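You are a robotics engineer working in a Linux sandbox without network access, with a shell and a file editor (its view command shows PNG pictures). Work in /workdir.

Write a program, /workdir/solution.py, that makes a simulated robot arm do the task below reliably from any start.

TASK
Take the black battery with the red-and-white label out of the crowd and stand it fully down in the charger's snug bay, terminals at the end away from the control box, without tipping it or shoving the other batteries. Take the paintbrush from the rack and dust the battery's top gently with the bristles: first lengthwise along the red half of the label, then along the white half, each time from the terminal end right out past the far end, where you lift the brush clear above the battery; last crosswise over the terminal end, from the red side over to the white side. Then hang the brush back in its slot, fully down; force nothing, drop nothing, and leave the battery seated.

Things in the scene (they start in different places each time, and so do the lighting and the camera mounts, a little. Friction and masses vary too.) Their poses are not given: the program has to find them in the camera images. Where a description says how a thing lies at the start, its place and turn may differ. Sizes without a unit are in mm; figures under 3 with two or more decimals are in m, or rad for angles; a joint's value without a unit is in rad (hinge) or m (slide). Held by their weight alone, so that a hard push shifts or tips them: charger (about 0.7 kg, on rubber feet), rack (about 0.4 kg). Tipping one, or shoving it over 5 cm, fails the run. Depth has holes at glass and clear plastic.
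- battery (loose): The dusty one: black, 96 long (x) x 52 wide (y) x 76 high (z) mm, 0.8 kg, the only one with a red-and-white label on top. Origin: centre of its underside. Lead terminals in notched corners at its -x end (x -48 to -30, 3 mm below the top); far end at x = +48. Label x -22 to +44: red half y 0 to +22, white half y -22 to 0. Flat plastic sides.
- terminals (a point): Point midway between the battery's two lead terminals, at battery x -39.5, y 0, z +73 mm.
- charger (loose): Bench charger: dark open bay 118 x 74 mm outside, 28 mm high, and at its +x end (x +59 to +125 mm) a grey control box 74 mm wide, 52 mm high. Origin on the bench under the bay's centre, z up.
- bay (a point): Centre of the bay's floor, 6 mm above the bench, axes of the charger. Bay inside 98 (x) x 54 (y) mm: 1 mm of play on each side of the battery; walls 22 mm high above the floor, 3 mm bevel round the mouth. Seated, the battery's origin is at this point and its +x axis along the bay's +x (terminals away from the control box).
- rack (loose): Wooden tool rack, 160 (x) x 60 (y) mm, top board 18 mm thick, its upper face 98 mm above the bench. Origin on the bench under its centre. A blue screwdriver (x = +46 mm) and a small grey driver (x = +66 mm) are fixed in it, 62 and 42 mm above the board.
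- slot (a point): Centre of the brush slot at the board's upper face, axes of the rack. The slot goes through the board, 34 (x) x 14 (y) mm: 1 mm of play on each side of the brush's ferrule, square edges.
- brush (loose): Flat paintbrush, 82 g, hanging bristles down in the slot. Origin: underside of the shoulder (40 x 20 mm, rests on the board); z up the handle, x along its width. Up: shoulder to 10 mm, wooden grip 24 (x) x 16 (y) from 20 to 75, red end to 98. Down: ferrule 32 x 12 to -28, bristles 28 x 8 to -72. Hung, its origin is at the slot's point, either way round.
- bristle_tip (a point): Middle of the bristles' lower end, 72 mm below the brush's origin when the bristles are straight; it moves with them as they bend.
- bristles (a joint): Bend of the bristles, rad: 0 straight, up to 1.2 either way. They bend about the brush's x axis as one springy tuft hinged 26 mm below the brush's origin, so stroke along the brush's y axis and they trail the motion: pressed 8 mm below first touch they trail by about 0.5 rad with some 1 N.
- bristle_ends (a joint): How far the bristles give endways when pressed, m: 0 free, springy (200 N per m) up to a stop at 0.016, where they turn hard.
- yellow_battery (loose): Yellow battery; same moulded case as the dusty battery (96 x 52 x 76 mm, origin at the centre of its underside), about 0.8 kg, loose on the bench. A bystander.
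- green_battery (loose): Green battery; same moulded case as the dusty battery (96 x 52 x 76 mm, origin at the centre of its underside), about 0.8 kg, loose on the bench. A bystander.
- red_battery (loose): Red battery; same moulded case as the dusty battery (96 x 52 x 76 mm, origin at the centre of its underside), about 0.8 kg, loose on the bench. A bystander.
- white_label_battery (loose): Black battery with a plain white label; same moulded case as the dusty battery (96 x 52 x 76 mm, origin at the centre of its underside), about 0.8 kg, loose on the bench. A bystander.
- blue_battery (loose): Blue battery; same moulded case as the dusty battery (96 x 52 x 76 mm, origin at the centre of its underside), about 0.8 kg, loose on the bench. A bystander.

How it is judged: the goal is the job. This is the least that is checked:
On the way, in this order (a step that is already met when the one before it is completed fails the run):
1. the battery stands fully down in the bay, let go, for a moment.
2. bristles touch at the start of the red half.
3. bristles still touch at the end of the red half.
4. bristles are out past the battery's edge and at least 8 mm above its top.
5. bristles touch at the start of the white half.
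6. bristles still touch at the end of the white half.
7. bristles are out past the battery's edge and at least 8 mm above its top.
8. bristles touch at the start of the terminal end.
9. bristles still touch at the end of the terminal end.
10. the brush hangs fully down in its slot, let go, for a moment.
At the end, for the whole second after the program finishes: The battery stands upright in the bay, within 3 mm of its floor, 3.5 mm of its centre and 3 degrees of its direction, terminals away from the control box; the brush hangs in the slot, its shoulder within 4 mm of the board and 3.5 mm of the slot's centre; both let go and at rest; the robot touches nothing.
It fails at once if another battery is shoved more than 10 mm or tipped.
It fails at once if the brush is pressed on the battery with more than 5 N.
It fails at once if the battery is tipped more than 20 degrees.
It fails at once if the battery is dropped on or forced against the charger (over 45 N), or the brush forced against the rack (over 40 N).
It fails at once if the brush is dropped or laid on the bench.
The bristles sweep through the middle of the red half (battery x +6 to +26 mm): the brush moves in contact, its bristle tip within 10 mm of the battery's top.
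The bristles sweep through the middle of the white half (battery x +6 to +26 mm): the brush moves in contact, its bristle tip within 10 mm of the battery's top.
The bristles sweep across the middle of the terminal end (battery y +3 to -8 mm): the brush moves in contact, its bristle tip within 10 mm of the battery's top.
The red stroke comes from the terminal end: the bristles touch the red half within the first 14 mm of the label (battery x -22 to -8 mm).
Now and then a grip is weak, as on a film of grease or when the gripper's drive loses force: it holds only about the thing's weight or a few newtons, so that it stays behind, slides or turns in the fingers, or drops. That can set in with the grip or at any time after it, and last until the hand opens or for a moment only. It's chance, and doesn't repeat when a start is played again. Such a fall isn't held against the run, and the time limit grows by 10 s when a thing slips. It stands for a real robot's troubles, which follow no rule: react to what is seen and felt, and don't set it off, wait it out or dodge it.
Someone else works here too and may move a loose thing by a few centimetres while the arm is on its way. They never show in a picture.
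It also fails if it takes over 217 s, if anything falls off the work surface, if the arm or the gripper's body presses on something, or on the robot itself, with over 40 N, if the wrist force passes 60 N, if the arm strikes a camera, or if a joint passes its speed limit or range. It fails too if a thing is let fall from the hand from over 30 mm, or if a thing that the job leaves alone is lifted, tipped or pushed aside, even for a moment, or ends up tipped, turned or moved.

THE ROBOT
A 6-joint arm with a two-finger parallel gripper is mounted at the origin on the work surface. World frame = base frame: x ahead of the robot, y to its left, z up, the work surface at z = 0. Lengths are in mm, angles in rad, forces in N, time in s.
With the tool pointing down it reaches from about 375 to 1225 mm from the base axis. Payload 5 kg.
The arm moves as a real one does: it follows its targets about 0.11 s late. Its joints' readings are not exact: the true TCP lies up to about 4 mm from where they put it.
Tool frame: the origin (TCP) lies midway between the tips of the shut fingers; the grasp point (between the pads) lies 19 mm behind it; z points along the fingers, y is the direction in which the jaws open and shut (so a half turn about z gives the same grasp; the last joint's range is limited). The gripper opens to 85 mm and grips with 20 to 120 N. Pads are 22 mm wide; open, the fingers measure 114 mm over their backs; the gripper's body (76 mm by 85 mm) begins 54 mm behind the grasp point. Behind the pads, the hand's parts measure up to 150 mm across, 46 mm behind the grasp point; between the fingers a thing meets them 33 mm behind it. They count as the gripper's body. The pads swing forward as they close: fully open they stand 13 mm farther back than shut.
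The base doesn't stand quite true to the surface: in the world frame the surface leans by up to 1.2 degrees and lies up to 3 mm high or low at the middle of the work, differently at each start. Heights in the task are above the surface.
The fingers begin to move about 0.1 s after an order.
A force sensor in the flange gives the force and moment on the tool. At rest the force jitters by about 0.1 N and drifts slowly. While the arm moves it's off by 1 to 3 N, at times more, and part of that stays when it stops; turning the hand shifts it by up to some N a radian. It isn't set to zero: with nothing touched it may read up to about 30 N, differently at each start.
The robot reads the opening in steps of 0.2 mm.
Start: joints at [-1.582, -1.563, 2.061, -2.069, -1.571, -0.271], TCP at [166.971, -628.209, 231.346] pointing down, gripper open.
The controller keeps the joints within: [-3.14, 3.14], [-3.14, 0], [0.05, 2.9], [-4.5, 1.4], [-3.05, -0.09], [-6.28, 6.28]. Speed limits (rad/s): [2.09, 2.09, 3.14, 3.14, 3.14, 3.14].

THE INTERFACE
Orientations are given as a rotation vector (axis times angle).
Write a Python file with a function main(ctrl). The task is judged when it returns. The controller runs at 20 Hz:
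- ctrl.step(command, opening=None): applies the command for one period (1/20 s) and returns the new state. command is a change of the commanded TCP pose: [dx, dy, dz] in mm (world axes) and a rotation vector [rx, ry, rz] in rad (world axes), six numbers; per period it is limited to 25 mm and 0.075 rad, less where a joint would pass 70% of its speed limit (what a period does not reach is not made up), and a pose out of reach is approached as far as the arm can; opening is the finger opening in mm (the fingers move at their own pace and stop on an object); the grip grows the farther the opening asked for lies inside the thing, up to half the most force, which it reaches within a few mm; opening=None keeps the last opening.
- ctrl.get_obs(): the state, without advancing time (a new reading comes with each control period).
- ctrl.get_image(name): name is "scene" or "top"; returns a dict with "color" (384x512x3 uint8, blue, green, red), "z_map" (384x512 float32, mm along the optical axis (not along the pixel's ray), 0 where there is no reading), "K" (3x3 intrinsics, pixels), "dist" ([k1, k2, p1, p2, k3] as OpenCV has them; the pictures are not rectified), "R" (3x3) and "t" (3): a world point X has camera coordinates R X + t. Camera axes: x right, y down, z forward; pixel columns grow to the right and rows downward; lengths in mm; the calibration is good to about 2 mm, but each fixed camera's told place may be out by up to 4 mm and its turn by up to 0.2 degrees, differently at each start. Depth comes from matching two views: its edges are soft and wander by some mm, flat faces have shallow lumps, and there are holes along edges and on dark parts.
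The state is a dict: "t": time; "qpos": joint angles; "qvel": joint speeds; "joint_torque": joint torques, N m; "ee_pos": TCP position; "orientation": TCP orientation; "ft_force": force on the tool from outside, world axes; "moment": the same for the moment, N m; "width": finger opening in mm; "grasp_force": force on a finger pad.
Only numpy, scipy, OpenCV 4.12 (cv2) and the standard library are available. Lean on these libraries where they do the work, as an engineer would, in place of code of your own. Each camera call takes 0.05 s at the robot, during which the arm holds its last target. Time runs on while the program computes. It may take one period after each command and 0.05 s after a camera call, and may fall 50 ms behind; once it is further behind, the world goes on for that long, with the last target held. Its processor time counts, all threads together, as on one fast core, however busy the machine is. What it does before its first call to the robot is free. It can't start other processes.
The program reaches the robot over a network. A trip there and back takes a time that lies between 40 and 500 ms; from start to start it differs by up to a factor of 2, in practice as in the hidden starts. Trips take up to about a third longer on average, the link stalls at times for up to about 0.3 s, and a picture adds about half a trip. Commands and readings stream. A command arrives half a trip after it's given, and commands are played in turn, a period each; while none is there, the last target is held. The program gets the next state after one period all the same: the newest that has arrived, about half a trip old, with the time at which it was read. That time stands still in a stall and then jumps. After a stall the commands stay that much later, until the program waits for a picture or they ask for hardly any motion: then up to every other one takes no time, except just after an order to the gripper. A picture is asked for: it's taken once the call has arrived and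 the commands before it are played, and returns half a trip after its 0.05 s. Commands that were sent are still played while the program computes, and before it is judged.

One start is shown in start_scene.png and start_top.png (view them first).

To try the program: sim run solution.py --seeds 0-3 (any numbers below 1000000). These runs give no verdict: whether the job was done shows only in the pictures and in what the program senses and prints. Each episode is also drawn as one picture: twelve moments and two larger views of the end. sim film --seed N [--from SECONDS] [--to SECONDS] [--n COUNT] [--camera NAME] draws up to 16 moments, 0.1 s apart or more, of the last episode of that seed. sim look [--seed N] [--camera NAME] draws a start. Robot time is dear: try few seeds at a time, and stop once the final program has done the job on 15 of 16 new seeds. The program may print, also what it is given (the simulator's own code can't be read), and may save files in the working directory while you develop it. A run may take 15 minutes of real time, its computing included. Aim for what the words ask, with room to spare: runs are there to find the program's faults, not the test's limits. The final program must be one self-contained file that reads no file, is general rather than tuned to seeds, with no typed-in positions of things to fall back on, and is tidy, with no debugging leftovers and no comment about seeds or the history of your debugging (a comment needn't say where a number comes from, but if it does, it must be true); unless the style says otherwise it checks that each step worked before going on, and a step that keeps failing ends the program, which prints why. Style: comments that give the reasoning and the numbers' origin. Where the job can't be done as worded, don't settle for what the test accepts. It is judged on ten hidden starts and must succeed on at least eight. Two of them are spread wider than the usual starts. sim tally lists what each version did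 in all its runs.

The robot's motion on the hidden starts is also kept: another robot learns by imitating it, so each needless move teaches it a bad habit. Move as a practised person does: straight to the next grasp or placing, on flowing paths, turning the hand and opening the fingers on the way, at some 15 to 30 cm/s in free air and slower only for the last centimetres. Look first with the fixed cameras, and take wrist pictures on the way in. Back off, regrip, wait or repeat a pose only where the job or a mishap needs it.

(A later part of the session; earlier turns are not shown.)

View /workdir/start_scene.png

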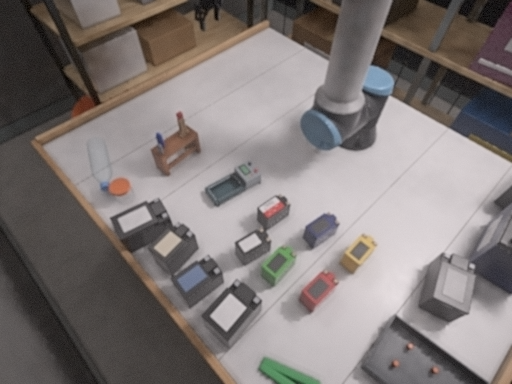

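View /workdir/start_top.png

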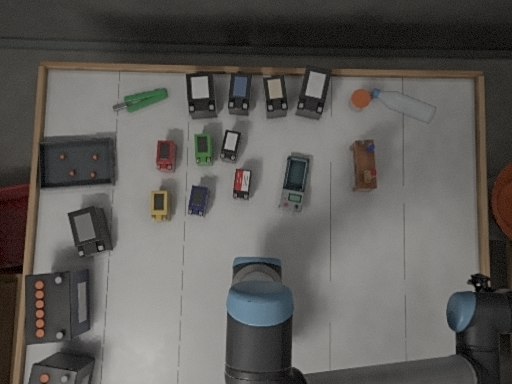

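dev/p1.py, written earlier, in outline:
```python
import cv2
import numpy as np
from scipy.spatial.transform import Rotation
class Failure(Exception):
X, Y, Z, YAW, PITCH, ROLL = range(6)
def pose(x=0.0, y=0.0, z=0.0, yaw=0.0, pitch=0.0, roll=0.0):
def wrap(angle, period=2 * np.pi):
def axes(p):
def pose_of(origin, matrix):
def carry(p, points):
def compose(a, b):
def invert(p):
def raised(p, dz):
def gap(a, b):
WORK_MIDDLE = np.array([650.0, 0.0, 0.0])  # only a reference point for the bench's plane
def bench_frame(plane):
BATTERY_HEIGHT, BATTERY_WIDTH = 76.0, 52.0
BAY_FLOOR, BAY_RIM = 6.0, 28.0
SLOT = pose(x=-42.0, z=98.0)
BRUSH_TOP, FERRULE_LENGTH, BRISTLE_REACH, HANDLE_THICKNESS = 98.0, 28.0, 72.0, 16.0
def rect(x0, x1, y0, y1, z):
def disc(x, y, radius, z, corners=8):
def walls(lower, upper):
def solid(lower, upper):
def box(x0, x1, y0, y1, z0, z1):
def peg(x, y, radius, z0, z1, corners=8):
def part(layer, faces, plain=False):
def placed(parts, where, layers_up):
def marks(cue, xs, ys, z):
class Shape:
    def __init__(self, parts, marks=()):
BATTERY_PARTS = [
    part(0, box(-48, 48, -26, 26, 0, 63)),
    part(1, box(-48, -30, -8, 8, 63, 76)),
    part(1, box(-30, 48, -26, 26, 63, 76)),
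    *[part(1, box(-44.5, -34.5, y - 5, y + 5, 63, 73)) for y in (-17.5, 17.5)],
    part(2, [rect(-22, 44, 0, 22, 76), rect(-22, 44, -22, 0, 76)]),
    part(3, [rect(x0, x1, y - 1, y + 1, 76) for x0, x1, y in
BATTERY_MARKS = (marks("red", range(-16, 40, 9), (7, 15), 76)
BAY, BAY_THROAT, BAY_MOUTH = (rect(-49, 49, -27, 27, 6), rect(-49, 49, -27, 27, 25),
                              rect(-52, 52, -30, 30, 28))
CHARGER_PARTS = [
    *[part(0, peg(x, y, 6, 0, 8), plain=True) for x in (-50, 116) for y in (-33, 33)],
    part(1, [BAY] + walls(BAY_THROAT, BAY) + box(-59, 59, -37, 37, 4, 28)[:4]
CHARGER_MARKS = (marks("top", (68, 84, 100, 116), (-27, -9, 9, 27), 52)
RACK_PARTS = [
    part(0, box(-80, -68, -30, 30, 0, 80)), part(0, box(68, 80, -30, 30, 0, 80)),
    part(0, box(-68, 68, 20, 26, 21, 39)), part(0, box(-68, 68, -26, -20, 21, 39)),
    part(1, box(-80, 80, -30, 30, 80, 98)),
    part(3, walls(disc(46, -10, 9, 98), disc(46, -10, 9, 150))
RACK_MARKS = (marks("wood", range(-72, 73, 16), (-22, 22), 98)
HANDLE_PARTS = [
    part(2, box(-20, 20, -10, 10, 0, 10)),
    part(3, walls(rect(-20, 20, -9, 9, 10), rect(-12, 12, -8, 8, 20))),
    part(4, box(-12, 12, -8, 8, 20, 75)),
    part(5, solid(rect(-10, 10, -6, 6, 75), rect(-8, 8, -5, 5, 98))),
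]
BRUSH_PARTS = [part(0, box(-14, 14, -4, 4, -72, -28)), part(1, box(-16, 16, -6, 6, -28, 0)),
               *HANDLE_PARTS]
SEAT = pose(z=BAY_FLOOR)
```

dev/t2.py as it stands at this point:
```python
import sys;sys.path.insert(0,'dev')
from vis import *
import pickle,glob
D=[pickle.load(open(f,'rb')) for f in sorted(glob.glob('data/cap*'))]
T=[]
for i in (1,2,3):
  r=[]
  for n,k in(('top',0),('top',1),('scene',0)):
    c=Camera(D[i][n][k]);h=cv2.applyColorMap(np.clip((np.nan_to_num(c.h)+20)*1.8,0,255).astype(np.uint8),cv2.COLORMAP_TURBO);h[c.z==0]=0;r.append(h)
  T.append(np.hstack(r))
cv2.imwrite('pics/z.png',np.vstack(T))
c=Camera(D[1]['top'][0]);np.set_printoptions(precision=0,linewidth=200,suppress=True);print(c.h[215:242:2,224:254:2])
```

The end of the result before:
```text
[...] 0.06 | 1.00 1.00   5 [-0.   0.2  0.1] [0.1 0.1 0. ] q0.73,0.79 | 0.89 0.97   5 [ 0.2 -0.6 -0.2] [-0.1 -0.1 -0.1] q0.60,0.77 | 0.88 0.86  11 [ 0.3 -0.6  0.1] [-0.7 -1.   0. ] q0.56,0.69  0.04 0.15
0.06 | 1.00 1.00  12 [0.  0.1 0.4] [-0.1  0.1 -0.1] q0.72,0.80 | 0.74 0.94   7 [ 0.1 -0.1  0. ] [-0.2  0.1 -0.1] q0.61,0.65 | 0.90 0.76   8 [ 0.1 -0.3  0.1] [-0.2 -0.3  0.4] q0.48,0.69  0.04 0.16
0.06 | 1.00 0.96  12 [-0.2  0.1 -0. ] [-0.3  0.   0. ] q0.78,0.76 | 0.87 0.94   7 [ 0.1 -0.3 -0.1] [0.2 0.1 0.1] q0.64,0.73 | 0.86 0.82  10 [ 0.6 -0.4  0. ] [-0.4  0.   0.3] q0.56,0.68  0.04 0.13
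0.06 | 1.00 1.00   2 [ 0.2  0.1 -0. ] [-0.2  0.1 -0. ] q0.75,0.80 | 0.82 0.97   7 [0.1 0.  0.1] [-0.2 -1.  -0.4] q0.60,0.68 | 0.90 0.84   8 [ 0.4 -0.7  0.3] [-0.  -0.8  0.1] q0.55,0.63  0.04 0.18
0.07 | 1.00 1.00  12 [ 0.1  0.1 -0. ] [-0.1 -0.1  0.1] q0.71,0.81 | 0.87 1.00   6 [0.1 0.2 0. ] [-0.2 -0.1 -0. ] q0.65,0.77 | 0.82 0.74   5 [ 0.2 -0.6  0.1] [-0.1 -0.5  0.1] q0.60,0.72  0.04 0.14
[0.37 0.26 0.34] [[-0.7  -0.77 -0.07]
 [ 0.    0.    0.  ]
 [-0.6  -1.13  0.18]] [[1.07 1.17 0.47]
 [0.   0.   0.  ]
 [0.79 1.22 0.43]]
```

```bash
cd /workdir; cat > dev/p2.py <<'E'


# --------------------------------------------------------------------------- motion

PERIOD = 0.05
FAST, NEAR, CAREFUL = 280.0, 110.0, 10.0  # mm/s: in free air, between things, into a fit
TURN_RATE = 1.35  # rad/s; the controller allows 1.5
TOOL_DOWN = np.diag([1.0, -1.0, -1.0])  # the tool's axes in the hand's frame


class Arm:
    """Streams smooth paths of the hand, in the bench frame, and keeps the readings."""

    def __init__(self, ctrl, bench):
        self.ctrl, self.bench = ctrl, bench
        self.state = ctrl.get_obs()
        self.forces = [self.state["ft_force"]]
        self.target, self.opening = self.measured(), 85.0

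    def measured(self):
        tool = Rotation.from_rotvec(self.state["orientation"]).as_matrix()
        return compose(invert(self.bench), pose_of(self.state["ee_pos"], tool @ TOOL_DOWN))

    def force(self, readings=1):
        return np.mean(self.forces[-readings:], axis=0)

    def step(self, target):
        old, new = compose(self.bench, self.target), compose(self.bench, target)
        turn = Rotation.from_matrix(axes(new) @ axes(old).T).as_rotvec()
        self.state = self.ctrl.step(np.r_[new[:3] - old[:3], turn], self.opening)
        self.forces.append(self.state["ft_force"])
        self.target = target.copy()

    def hold(self, seconds):
        for _ in range(round(seconds / PERIOD)):
            self.step(self.target)

    def path(self, legs, blend):
        """Poses, one per period, along legs of (pose, speed).  Averaging the polyline over
        `blend` seconds rounds its corners and ramps the speed up and down."""
        points, times = [self.target], [0.0]
        for point, speed in legs:
            point = point.copy()
            point[YAW] = points[-1][YAW] + wrap(point[YAW] - points[-1][YAW])
            change = point - points[-1]
            times.append(times[-1] + max(np.linalg.norm(change[:3]) / speed,
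                                         np.linalg.norm(change[3:]) / TURN_RATE, 1e-3))
            points.append(point)
        kernel = np.hanning(round(blend / PERIOD) + 2)[1:-1]
        clock = PERIOD * np.arange(2 - len(kernel), times[-1] / PERIOD + len(kernel))
        return np.stack([np.convolve(np.interp(clock, times, c), kernel / kernel.sum(), "valid")
                         for c in np.transpose(points)], 1)

    def move(self, *legs, blend=0.45, watch=None):
        """Follow the legs; stops early and returns False if watch() turns false."""
        for target in self.path(legs, blend):
            self.step(target)
            if watch and not watch():
                return False
        return True

    def grip(self, width, goal=None):
        """Close firmly on a thing of this width, moving to goal meanwhile; True if it is held."""
        self.opening = width - 6  # a few mm inside the thing gives the full force
        if goal is not None:
            self.move((goal, NEAR), blend=0.2)
        for _ in range(50):
            self.step(self.target)
            if self.state["grasp_force"] > 40:
                break
        return abs(self.state["width"] - width) < 3

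    def release(self, opening):
        """Open, and wait until the fingers are seen to have let go."""
        start, self.opening = self.state["width"], opening
        for _ in range(50):
            self.step(self.target)
            if self.state["width"] > start + 2:
                return
        raise Failure("the fingers do not open")

    def lower(self, legs, first_touch, threshold, lead=4.0):
        """Follow legs downward until the force rises; returns the height of the touch or None."""
        rest = self.force(4)
        path = list(self.path(legs, 0.35))
        idle = 0
        while idle < 40:
            height = self.measured()[Z]
            if path and path[0][Z] >= min(height, first_touch) - lead:
                self.step(path.pop(0))
            else:
                self.step(self.target)
                idle += 1
            height = self.measured()[Z]
            if (self.force() - rest)[Z] > (threshold if height < first_touch + 3 else 3 * threshold):
                return height
            if not path and height < self.target[Z] + 0.1:
                break
        return None


# ------------------------------------------------------------------------------ job

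BATTERY_GRASP = pose(z=38.0)
BRUSH_GRASP = pose(z=52.0)


class Job:
    def __init__(self, ctrl):
        self.ctrl = ctrl
        top = Camera(ctrl.get_image("top"), 0.5)
        self.camera = scene = Camera(ctrl.get_image("scene"), 0.9)
        self.arm = Arm(ctrl, bench_frame((top.plane + scene.plane) / 2 * [1, 1, 0.5]))
        found, offsets = [], []
        for shape in (BATTERY, CHARGER, RACK_WITH_BRUSH):
            rough, score = top.find_anywhere(shape)
            a = top.find_near(shape, rough, 15)[0]
            b = scene.find_near(shape, a, 24)[0]
            offsets.append(a - b)
            b[YAW] += wrap(a[YAW] - b[YAW]) / 2
            found.append(b)
        self.battery, self.charger, self.rack = found
        self.shift = pose(*np.median(offsets, axis=0)[:2] / 2)
        self.clutter = top.cloud(20, 130)

    def look(self):
        self.arm.hold(0.2)
        self.camera.load(self.ctrl.get_image("scene"))
        hand, quality = self.camera.fit(WRIST, self.arm.target - self.shift, (X, Y, Z), depth_weight=3)
        self.shift = self.arm.target - hand
        print('ring', self.shift[:3].round(1), round(quality, 2))
        half = self.arm.state["width"] / 2
        self.camera.blank_out(carry(hand, np.vstack(peg(0, 0, 44, 72, 250))))
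        for s in (-1, 1):
            facing = s * carry(invert(hand), self.camera.eye)[Y] > 0
            self.camera.blank_out(carry(hand, np.vstack(
                [rect(-14, 14, s * (half - 2), s * (half + 16), 0 if facing else 40),
                 rect(-21, 21, s * (half - 2), s * (half + 36), 60), rect(-21, 21, 0, s * (half + 30), 110)])))
        return hand

    def refind(self, shape, last):
        found, quality, score = self.camera.find_near(shape, last)
        print('refind', (found - last)[:2].round(1), np.degrees(wrap(found[3] - last[3])).round(1), round(quality, 2), round(score, 2))
        return found if gap(found, last) > 3 else last
E
cat > dev/rec.py <<'E'


import pickle as _p, time as _t
class Rec:
    def __init__(s,c): s.c=c;s.log=[];s.pics=[];s.tag='';s.job=None;s.extra={};s.name='/workdir/data/run_%s.pk'
    def get_obs(s): return s.c.get_obs()
    def step(s,cmd,opening=None):
        o=s.c.step(cmd,opening);s.log.append((s.tag,np.array(cmd),opening,o));return o
    def get_image(s,n):
        im=s.c.get_image(n);j=s.job
        s.pics.append(dict(n=n,im=im,o=s.c.get_obs(),i=len(s.log),tag=s.tag,**(dict(target=j.arm.target.copy(),bench=j.arm.bench,shift=j.shift.copy(),battery=j.battery.copy(),charger=j.charger.copy(),rack=j.rack.copy()) if j else {})));return im
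    def save(s):
        k='%d'%(abs(s.pics[0]['im']['t'][0]*1000)%100000);print('saved',k)
        _p.dump(dict(log=s.log,pics=s.pics,extra=s.extra),open(s.name%k,'wb'))
E
cat > dev/x2.py <<'E'
def main(ctrl):
    r=Rec(ctrl)
    try: run(r)
    finally: r.save()
def run(r):
    np.set_printoptions(precision=1,suppress=True)
    j=r.job=Job(r);a=j.arm;cam=j.camera
    g=compose(j.battery,BATTERY_GRASP)+j.shift;a.opening=68
    mid=a.target*.35+g*.65;mid[Z]=240;mid[X]+=40
    a.move((mid,FAST),(raised(g,85)+pose(-15,-15),FAST));r.tag='pick';j.look()
    j.battery=j.refind(BATTERY,j.battery);g=compose(j.battery,BATTERY_GRASP)+j.shift
    a.move((raised(g,60),NEAR),(g,NEAR));a.hold(.3);f=a.force(3);print(a.grip(52));a.hold(.4);print('gripF',a.force(3)-f,a.state['width'],a.state['grasp_force'])
    lift=raised(g,96);goal=compose(j.charger,pose(z=134))+j.shift
    a.move((lift,200),(goal,FAST));r.tag='bay';hand=j.look()
    j.charger=j.refind(CHARGER,j.charger)
    start=hand.copy();start[Z]=a.target[Z]-g[Z]-.7
    b,q=cam.fit(BATTERY,start,(X,Y));d=carry(invert(hand),b[:3]);print('held',d,round(q,2))
    print('held3',*cam.fit(BATTERY,pose(z=-38),(X,Z,PITCH),hand,3))
    seat=a.target+(j.charger-b);seat[Z]=g[Z]+6.7;seat[3:]=j.charger[3:];r.extra['seat']=seat
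    r.tag='ease'
    for w in (51.0,51.3,51.5,51.6,51.7):
        a.opening=w;a.hold(.7);print(w,a.state['width'],round(a.state['grasp_force'],1),end=' | ')
        if a.state['grasp_force']<15:break
    r.tag='insert'
    t=a.lower([(raised(seat,45),NEAR),(raised(seat,27),60),(raised(seat,-3),CAREFUL)],seat[Z]+23,4)
    f=a.force(40);a.hold(.8);print('touch',None if t is None else round(t-seat[Z],1),'end',round(a.target[Z]-seat[Z],1),a.force(3)-f,a.state['grasp_force'])
    if t is None or t-seat[Z]>5:return
    r.tag='probe';a.opening=46;a.hold(.4);a.move((raised(a.target,6),20));a.hold(.6);c=a.target.copy();res=[]
    for v in(pose(1),pose(-1),pose(0,1),pose(0,-1)):
        f=a.force(4);u=axes(c)@v[:3]
        for i in range(70):
            a.step(a.target+np.r_[u,0,0,0]*.06)
            if (a.force()-f)@u<-2.5:break
        res.append((a.measured()-c)[:3]@u);a.move((c,10),blend=.2);a.hold(.6);res[-1]-=(a.measured()-c)[:3]@u
    print('walls',np.array(res),'centre',(res[0]-res[1])/2,(res[2]-res[3])/2);r.extra['walls']=res
    r.tag='setdown';a.move((raised(c,-5.5),10));a.release(68)
    r.tag='tobrush'
    g=compose(compose(j.rack,SLOT),BRUSH_GRASP)+j.shift;g[YAW]=a.target[YAW]+wrap(g[YAW]-a.target[YAW],np.pi)
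    a.move((raised(a.target,70),150));a.opening=40
    a.move((raised(a.target,100),FAST),(raised(g,75),FAST));r.tag='brush';j.look()
    j.rack=j.refind(RACK_WITH_BRUSH,j.rack);print('seated',*cam.find_near(BATTERY,compose(j.charger,SEAT)),j.charger)
    y=g[YAW];g=compose(compose(j.rack,SLOT),BRUSH_GRASP)+j.shift;g[YAW]=y+wrap(g[YAW]-y,np.pi)
    a.move((raised(g,58),NEAR),(g,NEAR));a.hold(.6);f=a.force(4);print(a.grip(16));a.hold(.6);print('gripF',(a.force(4)-f)@axes(g),a.state['width'],a.state['grasp_force'])
    r.tag='out';bat=compose(j.charger,SEAT)+j.shift
    s=compose(bat,pose(-40,11,76+124+20,np.pi/2));s[YAW]=g[YAW]+wrap(s[YAW]-g[YAW],np.pi)
    a.move((raised(g,150),150),(raised(s,70),FAST),(s,FAST));r.tag='dust';hand=j.look()
    print('brush',*cam.fit(BRUSH,pose(z=-52),(X,Z,PITCH),hand,3));bat=j.refind(BATTERY,compose(j.charger,SEAT))+j.shift
    def at(x,y,z):
        p=compose(bat,pose(x,y,76+124+z));p[3:]=s[3:];return p
    r.tag='stroke';a.move((at(-38,11,5),NEAR),(at(-24,11,-8),60),(at(72,11,-8),80),(at(88,11,22),NEAR),blend=.25)
    r.tag='back';a.move((raised(a.target,70),FAST),(raised(g,150),FAST),(raised(g,92),FAST));r.tag='slot';hand=j.look()
    print('brush',*cam.fit(BRUSH,pose(z=-52),(X,Z,PITCH),hand,3));n=j.refind(EMPTY_RACK,j.rack)
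    if n is not j.rack:g=compose(compose(n,invert(j.rack)),g-j.shift)+j.shift
    for w in (15.0,15.3,15.5,15.6,15.7,15.8):
        a.opening=w;a.hold(.7);print(w,a.state['width'],round(a.state['grasp_force'],1),end=' | ')
        if a.state['grasp_force']<12:break
    r.tag='hang'
    t=a.lower([(raised(g,80),NEAR),(raised(g,33),60),(raised(g,-2),CAREFUL)],g[Z]+29,3)
    f=a.force(40);a.hold(.8);print('touch',None if t is None else round(t-g[Z],1),'end',round(a.target[Z]-g[Z],1),a.force(3)-f,a.state['grasp_force'])
    a.release(40);a.move((raised(g,80),150));r.tag='end';j.look()
E
cat dev/p1.py dev/p2.py dev/rec.py dev/x2.py > dev/e2.py; sim run dev/e2.py --seeds 1-2
```

```text
seed 1: ran (18.57 s, 0.53 s of it while the program computed)
  peaks (forces smoothed over 0.04 s; joint_speed as a share of its limit): {'wrist_N': 25.67, 'joint_speed': 0.36}
  printed:
    ring [ 0.  -2.8 -1.5] 0.65
    refind [-0.6 -0. ] -0.2 0.72 0.94
    True
    gripF [ 1.3 -0.7  4.3] 51.504 65.287846326828
    ring [-1.2 -4.9 -1.1] 0.76
    refind [ 0.5 -0.4] 0.3 0.68 0.68
    held [  5.5   0.  -38.3] 0.73
    held3 [  6.2   0.  -37.9   0.   -0.    0. ] 0.7388694
    51.0 51.282000000000004 63.9 | 51.3 51.504 53.9 | 51.5 51.726 38.5 | 51.6 51.726 30.8 | 51.7 51.726 23.1 | touch 21.3 end 18.0 [-15.4  -0.3  28.9] 24.491614401340485
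    saved 6566
seed 2: stopped at 18.93 s: the force at the wrist passed 60 N (18.93 s, 0.58 s of it while the program computed)
  peaks (forces smoothed over 0.04 s; joint_speed as a share of its limit): {'wrist_N': 60.17, 'joint_speed': 0.46}; upsets: ['battery was moved 19 mm at 4.1 s']
  printed:
    ring [ 2.8 -5.8 -2.8] 0.7
    refind [16.9 -9. ] -0.4 0.77 0.98
    True
    gripF [0.5 0.9 4.6] 51.504 64.841727912426
    ring [ 2.5 -6.3 -1.9] 0.77
    refind [0.5 0.5] 0.4 0.75 0.74
    held [  3.1   0.7 -37.9] 0.7
    held3 [  4.3   0.  -36.9   0.   -0.    0. ] 0.7161245
    51.0 51.504 63.6 | 51.3 51.504 54.0 | 51.5 51.726 38.5 | 51.6 51.726 30.8 | 51.7 51.726 23.1 | saved 38350
seed 1 drawn, picture: /workdir/pics/film_16_1.png
seed 2 drawn, picture: /workdir/pics/film_16_2.png
2 run
```

```bash
cd /workdir; cat > dev/lg.py <<'E'
import sys;sys.path.insert(0,'dev')
import pickle,numpy as np
from p1 import *
np.set_printoptions(precision=1,suppress=True,linewidth=200)
d=pickle.load(open('data/run_%s.pk'%sys.argv[1],'rb'));tags=sys.argv[2].split(',');ev=int(sys.argv[3]);last=int(sys.argv[4]) if len(sys.argv)>4 else 9999
b=[p for p in d['pics'] if 'bench' in p][0]['bench'];c=d['pics'][0]['o']['ee_pos'].copy();rows=[];f0=None
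for i,(t,cmd,op,o) in enumerate(d['log']):
    c=c+cmd[:3]
    if t in tags:
        H=Rotation.from_rotvec(o['orientation']).as_matrix()@np.diag([1,-1,-1])
        if f0 is None:f0,m0=o['ft_force'],o['moment']
        rows.append(f"{t} {o['t']:.2f} {carry(invert(b),c)} {carry(invert(b),o['ee_pos'])} F{(o['ft_force']-f0)@H} M{((o['moment']-m0)@H*1000).astype(int)} {op:.2f} {o['width']:.1f} {o['grasp_force']:.1f}")
print('\n'.join(rows[::ev][-last:]))
E
python3 dev/lg.py 6566 insert 1 36; python3 dev/lg.py 38350 insert 1 16
cat > dev/pv.py <<'E'
import sys;sys.path.insert(0,'dev')
import pickle
from p1 import *
T=[]
for k in sys.argv[1:]:
    d=pickle.load(open('data/run_%s.pk'%k,'rb'));c=Camera(d['pics'][1]['im'],.9)
    for p in d['pics'][2:]:
        if p['n']!='scene':continue
        u,v=c.project(p['target'][:3]).astype(int);im=cv2.copyMakeBorder(p['im']['color'],60,60,60,60,0)
        x=cv2.resize(cv2.convertScaleAbs(im[v+10:v+120,u+5:u+115],alpha=1.3),(385,385),interpolation=cv2.INTER_CUBIC);cv2.putText(x,k+' %.1f'%p['o']['t'],(5,20),0,.6,(0,255,255));T.append(x)
T+=[T[0]*0]*(-len(T)%4)
cv2.imwrite('pics/z.png',np.vstack([np.hstack(T[i:i+4]) for i in range(0,len(T),4)]))
E
python3 dev/pv.py 6566 38350
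```

View /workdir/pics/z.png

```text
insert 15.27 [ 433.1 -148.8   73.9] [ 431.4 -148.1  101.4] F[ 0.7 -1.   0.3] M[-1  3  1] 51.70 51.7 23.1
insert 15.32 [ 433.1 -148.8   71.8] [ 431.8 -148.2   96.3] F[-0.1 -0.1 -0.8] M[10 11  1] 51.70 51.7 23.1
insert 15.38 [ 433.1 -148.8   70.3] [ 432.1 -148.3   90.8] F[-0.2  1.2 -0.2] M[1 3 2] 51.70 51.7 23.1
insert 15.43 [ 433.1 -148.8   69.4] [ 432.4 -148.3   86.1] F[0.6 0.5 0.9] M[6 0 2] 51.70 51.7 23.1
insert 15.48 [ 433.1 -148.8   68.7] [ 432.5 -148.3   82.5] F[0.6 0.6 0.6] M[-1 -8  4] 51.70 51.7 23.1
insert 15.52 [ 433.1 -148.8   68.2] [ 432.5 -148.3   80.3] F[ 0.6 -0.2  0.2] M[9 1 7] 51.70 51.7 23.1
insert 15.53 [ 433.1 -148.8   67.7] [ 432.5 -148.3   79.3] F[ 0.5 -0.4  0. ] M[-2  0  0] 51.70 51.7 23.1
insert 15.62 [ 433.1 -148.8   67.2] [ 432.6 -148.3   74.6] F[ 1.   0.3 -0.2] M[ 1 -6  9] 51.70 51.7 23.1
insert 15.68 [ 433.1 -148.8   66.7] [ 432.5 -148.3   71.8] F[ 0.5 -0.5 -0.5] M[ -6 -11 -14] 51.70 51.7 23.1
insert 15.69 [ 433.1 -148.8   66.2] [ 432.5 -148.3   71.5] F[ 0.5 -0.1 -0.5] M[ -7 -15   1] 51.70 51.7 23.1
insert 15.74 [ 433.1 -148.8   65.7] [ 432.5 -148.3   70.1] F[ 0.7 -0.7 -0.2] M[ -5 -18  -3] 51.70 51.7 23.1
insert 15.82 [ 433.1 -148.8   65.2] [ 432.5 -148.3   68.5] F[ 0.6 -0.4 -0.2] M[  0 -14  -2] 51.70 51.7 23.1
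insert 15.88 [ 433.1 -148.8   64.7] [ 432.6 -148.4   67.8] F[ 1.  -0.   0.4] M[ -3 -10   0] 51.70 51.7 23.1
insert 15.93 [ 433.1 -148.8   64.2] [ 432.6 -148.4   67.4] F[ 0.8 -0.4  0.2] M[-10 -11  -1] 51.70 51.7 23.1
insert 15.97 [ 433.1 -148.8   63.7] [ 432.6 -148.4   66.9] F[0.9 0.2 0.5] M[-13 -16   0] 51.70 51.7 23.1
insert 16.02 [ 433.1 -148.8   63.2] [ 432.6 -148.4   66.4] F[1.2 0.  0.8] M[ -4 -18   7] 51.70 51.7 23.1
insert 16.07 [ 433.1 -148.8   62.7] [ 432.6 -148.4   65.9] F[1.2 0.3 0.5] M[-10 -17   3] 51.70 51.7 23.1
insert 16.12 [ 433.1 -148.8   62.2] [ 432.6 -148.4   65.4] F[0.9 0.5 0.5] M[ -6 -17   2] 51.70 51.7 23.2
insert 16.18 [ 433.1 -148.8   61.7] [ 432.6 -148.4   64.8] F[ 1.8 -0.5  3.2] M[-102 -165    0] 51.70 51.7 23.3
insert 16.23 [ 433.1 -148.8   61.2] [ 432.7 -148.4   64.5] F[ 4.6 -2.5 10.3] M[-783 -748   82] 51.70 51.7 23.7
insert 16.25 [ 433.1 -148.8   61.2] [ 432.7 -148.5   64.3] F[ 6.8 -4.2 15.1] M[-1337 -1301   148] 51.70 51.7 24.0
insert 16.31 [ 433.1 -148.8   61.2] [ 432.8 -148.6   63.8] F[13.8 -6.9 25.1] M[-2135 -3108   233] 51.70 51.7 24.6
insert 16.38 [ 433.1 -148.8   61.2] [ 432.9 -148.8   63.3] F[14.3 -4.6 27.1] M[-1536 -3153    97] 51.70 51.7 24.6
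insert 16.43 [ 433.1 -148.8   61.2] [ 432.9 -148.9   63. ] F[14.4 -4.1 27.9] M[-1421 -3268    39] 51.70 51.7 24.5
insert 16.48 [ 433.1 -148.8   61.2] [ 433.  -149.1   62.6] F[14.8 -3.3 27.1] M[-1117 -3271    44] 51.70 51.7 24.4
insert 16.52 [ 433.1 -148.8   61.2] [ 433.  -149.1   62.2] F[14.4 -3.  26.8] M[ -924 -3231    -3] 51.70 51.7 24.4
insert 16.57 [ 433.1 -148.8   61.2] [ 433.1 -149.2   61.8] F[15.  -3.  27.7] M[ -912 -3376   -33] 51.70 51.7 24.4
insert 16.62 [ 433.1 -148.8   61.2] [ 433.1 -149.2   61.7] F[14.9 -2.7 27.9] M[ -811 -3287   -50] 51.70 51.7 24.4
insert 16.68 [ 433.1 -148.8   61.2] [ 433.1 -149.2   61.6] F[16.1 -3.1 28.9] M[ -944 -3601   -26] 51.70 51.7 24.4
insert 16.70 [ 433.1 -148.8   61.2] [ 433.1 -149.2   61.6] F[16.2 -3.3 29.1] M[ -985 -3556   -14] 51.70 51.7 24.5
insert 16.75 [ 433.1 -148.8   61.2] [ 433.1 -149.2   61.6] F[16.2 -3.5 29.5] M[-1038 -3566    -3] 51.70 51.7 24.5
insert 16.82 [ 433.1 -148.8   61.2] [ 433.1 -149.2   61.6] F[16.3 -3.4 29.5] M[-1037 -3572   -11] 51.70 51.7 24.5
insert 16.86 [ 433.1 -148.8   61.2] [ 433.1 -149.2   61.6] F[16.1 -3.4 29.3] M[-1043 -3582   -10] 51.70 51.7 24.5
insert 16.93 [ 433.1 -148.8   61.2] [ 433.1 -149.2   61.6] F[16.  -3.4 29.2] M[-1039 -3578    -7] 51.70 51.7 24.5
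insert 16.97 [ 433.1 -148.8   61.2] [ 433.1 -149.2   61.6] F[16.  -3.3 29.3] M[-1032 -3574    -5] 51.70 51.7 24.5
insert 17.02 [ 433.1 -148.8   61.2] [ 433.1 -149.2   61.6] F[16.3 -3.4 29.2] M[-1039 -3575    -5] 51.70 51.7 24.5
insert 18.05 [464.8  19.   44.5] [464.3  19.2  47.3] F[ 0.3 -0.2  0.9] M[-2 -5  8] 51.70 51.7 23.2
insert 18.11 [464.8  19.   44. ] [464.3  19.2  46.7] F[ 0.7 -0.6  0.8] M[-8  4 17] 51.70 51.7 23.2
insert 18.16 [464.8  19.   43.5] [464.3  19.2  46.2] F[ 0.1 -0.5  0.9] M[-8  4 14] 51.70 51.7 23.2
insert 18.20 [464.8  19.   43. ] [464.3  19.2  45.8] F[ 0.4 -0.5  1.2] M[-4  3 14] 51.70 51.7 23.2
insert 18.26 [464.8  19.   42.5] [464.3  19.2  45.2] F[ 0.3 -1.   1.4] M[ 0  1 21] 51.70 51.7 23.2
insert 18.31 [464.8  19.   42. ] [464.3  19.2  44.7] F[ 0.6 -1.   1.1] M[-7  8 24] 51.70 51.7 23.2
insert 18.34 [464.8  19.   41.5] [464.3  19.2  44.4] F[ 0.2 -0.7  0.6] M[-5  1 16] 51.70 51.7 23.2
insert 18.41 [464.8  19.   41. ] [464.3  19.2  43.7] F[ 0.8 -0.9  0.9] M[ 4 -1 21] 51.70 51.7 23.2
insert 18.46 [464.8  19.   40.5] [464.3  19.2  43.2] F[ 0.8 -0.7  1. ] M[-6  6 25] 51.70 51.7 23.2
insert 18.50 [464.8  19.   40. ] [464.3  19.2  42.8] F[ 0.9 -1.1  0.5] M[ 4 -1 26] 51.70 51.7 23.2
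insert 18.54 [464.8  19.   39.6] [464.3  19.2  42.4] F[ 6.2 -2.6 14.8] M[ -343 -1499   -29] 51.70 51.7 24.2
insert 18.61 [464.8  19.   39.6] [464.6  19.3  42. ] F[18.9 -8.3 37.9] M[-1792 -5008   143] 51.70 51.7 25.4
insert 18.67 [464.8  19.   39.6] [464.8  19.4  41.7] F[ 26.9 -10.9  54.1] M[-2615 -7087   281] 51.70 51.7 26.3
insert 18.71 [464.8  19.   39.6] [464.9  19.4  41.5] F[ 28.3 -10.2  59.7] M[-2613 -7405   186] 51.70 51.7 26.5
insert 18.75 [464.8  19.   39.6] [465.1  19.4  41.2] F[ 26.2 -11.4  57.2] M[-2712 -6787    98] 51.70 51.7 26.2
insert 18.82 [464.8  19.   39.6] [465.3  19.3  40.8] F[ 24.9 -12.6  59. ] M[-2924 -6487    95] 51.70 51.7 26.3
```

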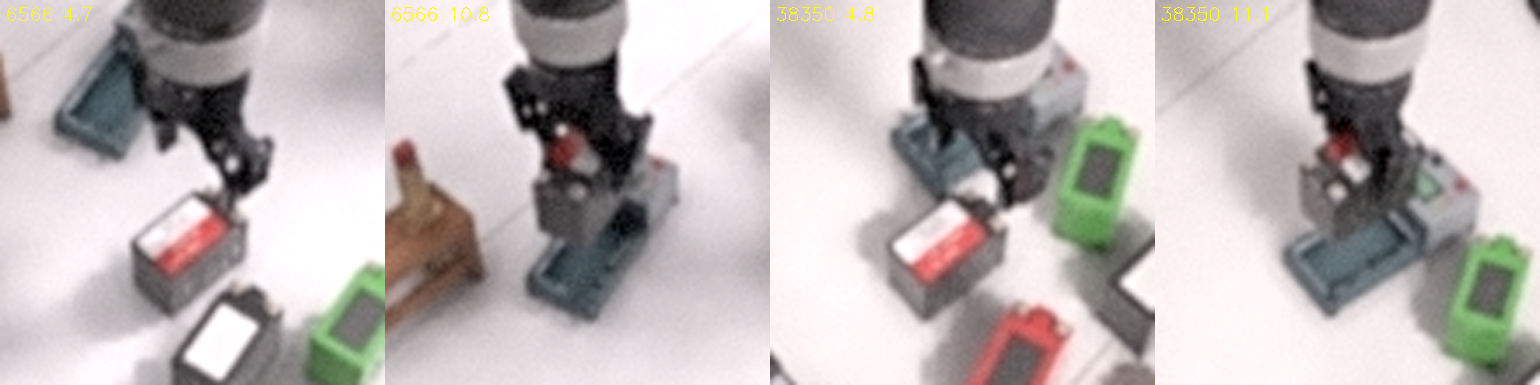

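```bash
cd /workdir; cat > dev/t7.py <<'E'
import sys;sys.path.insert(0,'dev')
from p1 import *
import pickle
np.set_printoptions(precision=1,suppress=True,linewidth=200)
d=pickle.load(open('data/e1_35.pk','rb'));B=bench_frame(d['pl'])
c=Camera(d['pics'][1][2],.9);T=[]
bat=c.find_near(BATTERY,pose(518,35,0,-.09))[0];ch=c.find_near(CHARGER,pose(427,-141,0,3.35))[0];print(bat,ch,c.eye)
def mask(c,hand,half):
    c.blank_out(carry(hand, np.vstack(peg(0, 0, 44, 72, 250))))
    for s in (-1, 1):
        facing = s * carry(invert(hand), c.eye)[Y] > 0
        c.blank_out(carry(hand, np.vstack([rect(-14, 14, s * (half - 2), s * (half + 16), 0 if facing else 40),rect(-21, 21, s * (half - 2), s * (half + 36), 60), rect(-21, 21, 0, s * (half + 30), 110)])))
def show(c,items,at):
    u,v=c.project(at[:3]).astype(int);S=9
    im=cv2.resize(cv2.convertScaleAbs(c.colour[v-52:v+33,u-28:u+28],alpha=1.5),None,fx=S,fy=S,interpolation=cv2.INTER_CUBIC)
    for sh,p,col in items:
        eye=carry(invert(p),c.eye);px=(c.project(carry(p,sh.corners))-[u-28,v-52]+.5)*S-.5
        for i in np.flatnonzero(sh.normal@eye>sh.offset):cv2.polylines(im,[np.round(px[sh.first[i]:sh.first[i+1]]).astype(np.int32)],True,col)
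    T.append(im)
for t,n,im,o,q in d['pics'][2:]:
    if n!='scene':continue
    c.load(im);m=compose(invert(B),pose_of(o['ee_pos'],Rotation.from_rotvec(o['orientation']).as_matrix()@np.diag([1,-1,-1])))
    hand,q1=c.fit(WRIST,m,(X,Y,Z),depth_weight=3);h0=c.fit(WRIST,hand,(X,Y,Z))[0];h9=c.fit(WRIST,hand,(X,Y,Z),depth_weight=100)[0];mask(c,hand,o['width']/2)
    s=m.copy();s[Z]=max(0,m[Z]-36.3) if t in('lift','over','mouth','stop') else 0
    b,q2=c.fit(BATTERY,s);print(t,(hand-m)[:3],(h0-m)[:3],(h9-m)[:3],'bat',b[:3],(b-m)[:2],'in hand',carry(invert(hand),b[:3]),np.degrees(wrap(b[3]-m[3])).round(1),round(q2,2))
    if t in('lift','over','mouth'):show(c,[(BATTERY,b,(0,255,0)),(WRIST,hand,(0,255,255))],m)
cv2.imwrite('pics/z.png',np.hstack(T))
E
python3 dev/t7.py
```

View /workdir/pics/z.png

```text
[520.   31.9   0.   -0.1   0.    0. ] [ 428.9 -145.1    0.     3.4    0.     0. ] [916.  365.3 925.6]
hover [0.4 3.1 2.1] [2.1 4.5 4.7] [ 0.1  2.9 44.9] bat [519.6  32.    0. ] [ 1.3 -3.4] in hand [   1.5   -6.5 -132.1] -0.5 0.75
low [0.3 3.2 2.7] [-0.4  2.6  1.1] [-0.1  3.2 42.1] bat [519.6  32.    0. ] [ 1.3 -3.4] in hand [  1.6  -6.5 -92.7] -0.2 0.75
open [0.4 3.2 3.1] [-0.2  2.7  1.6] [-0.4  3.7 36.8] bat [519.5  31.6   0. ] [ 1.2 -3.9] in hand [  1.5  -7.  -39.1] 1.0 0.75
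held [0.8 3.4 3.6] [0.7 3.1 2.9] [-0.6  4.2 36.8] bat [521.1  38.9   0. ] [2.5 3.6] in hand [  1.6   0.4 -39.9] -0.3 0.72
lift [-0.2  2.6  1.1] [0.7 3.3 2.4] [ 0.3  2.5 43.9] bat [518.4  37.1  99.1] [0.8 1.5] in hand [  1.1  -1.  -37.4] 0.7 0.78
over [1.  4.2 0.9] [-0.6  2.6 -1.3] [ 1.4  2.9 16.4] bat [ 419.7 -142.5   99.1] [-7.3 -1.1] in hand [  9.2   3.5 -37.2] 5.2 0.72
mouth [0.4 3.7 0.5] [-2.   1.2 -3.1] [ 2.5  3.8 39.8] bat [ 421.1 -138.5   39.2] [-6.   2.9] in hand [  6.4  -0.5 -36.8] 0.5 0.66
stop [1.  4.4 1.2] [-0.1  3.4 -0.4] [ 2.3  3.5 25.5] bat [ 422.7 -136.9   28.5] [-4.7  4.6] in hand [  5.6  -1.4 -37.5] -0.4 0.61
```

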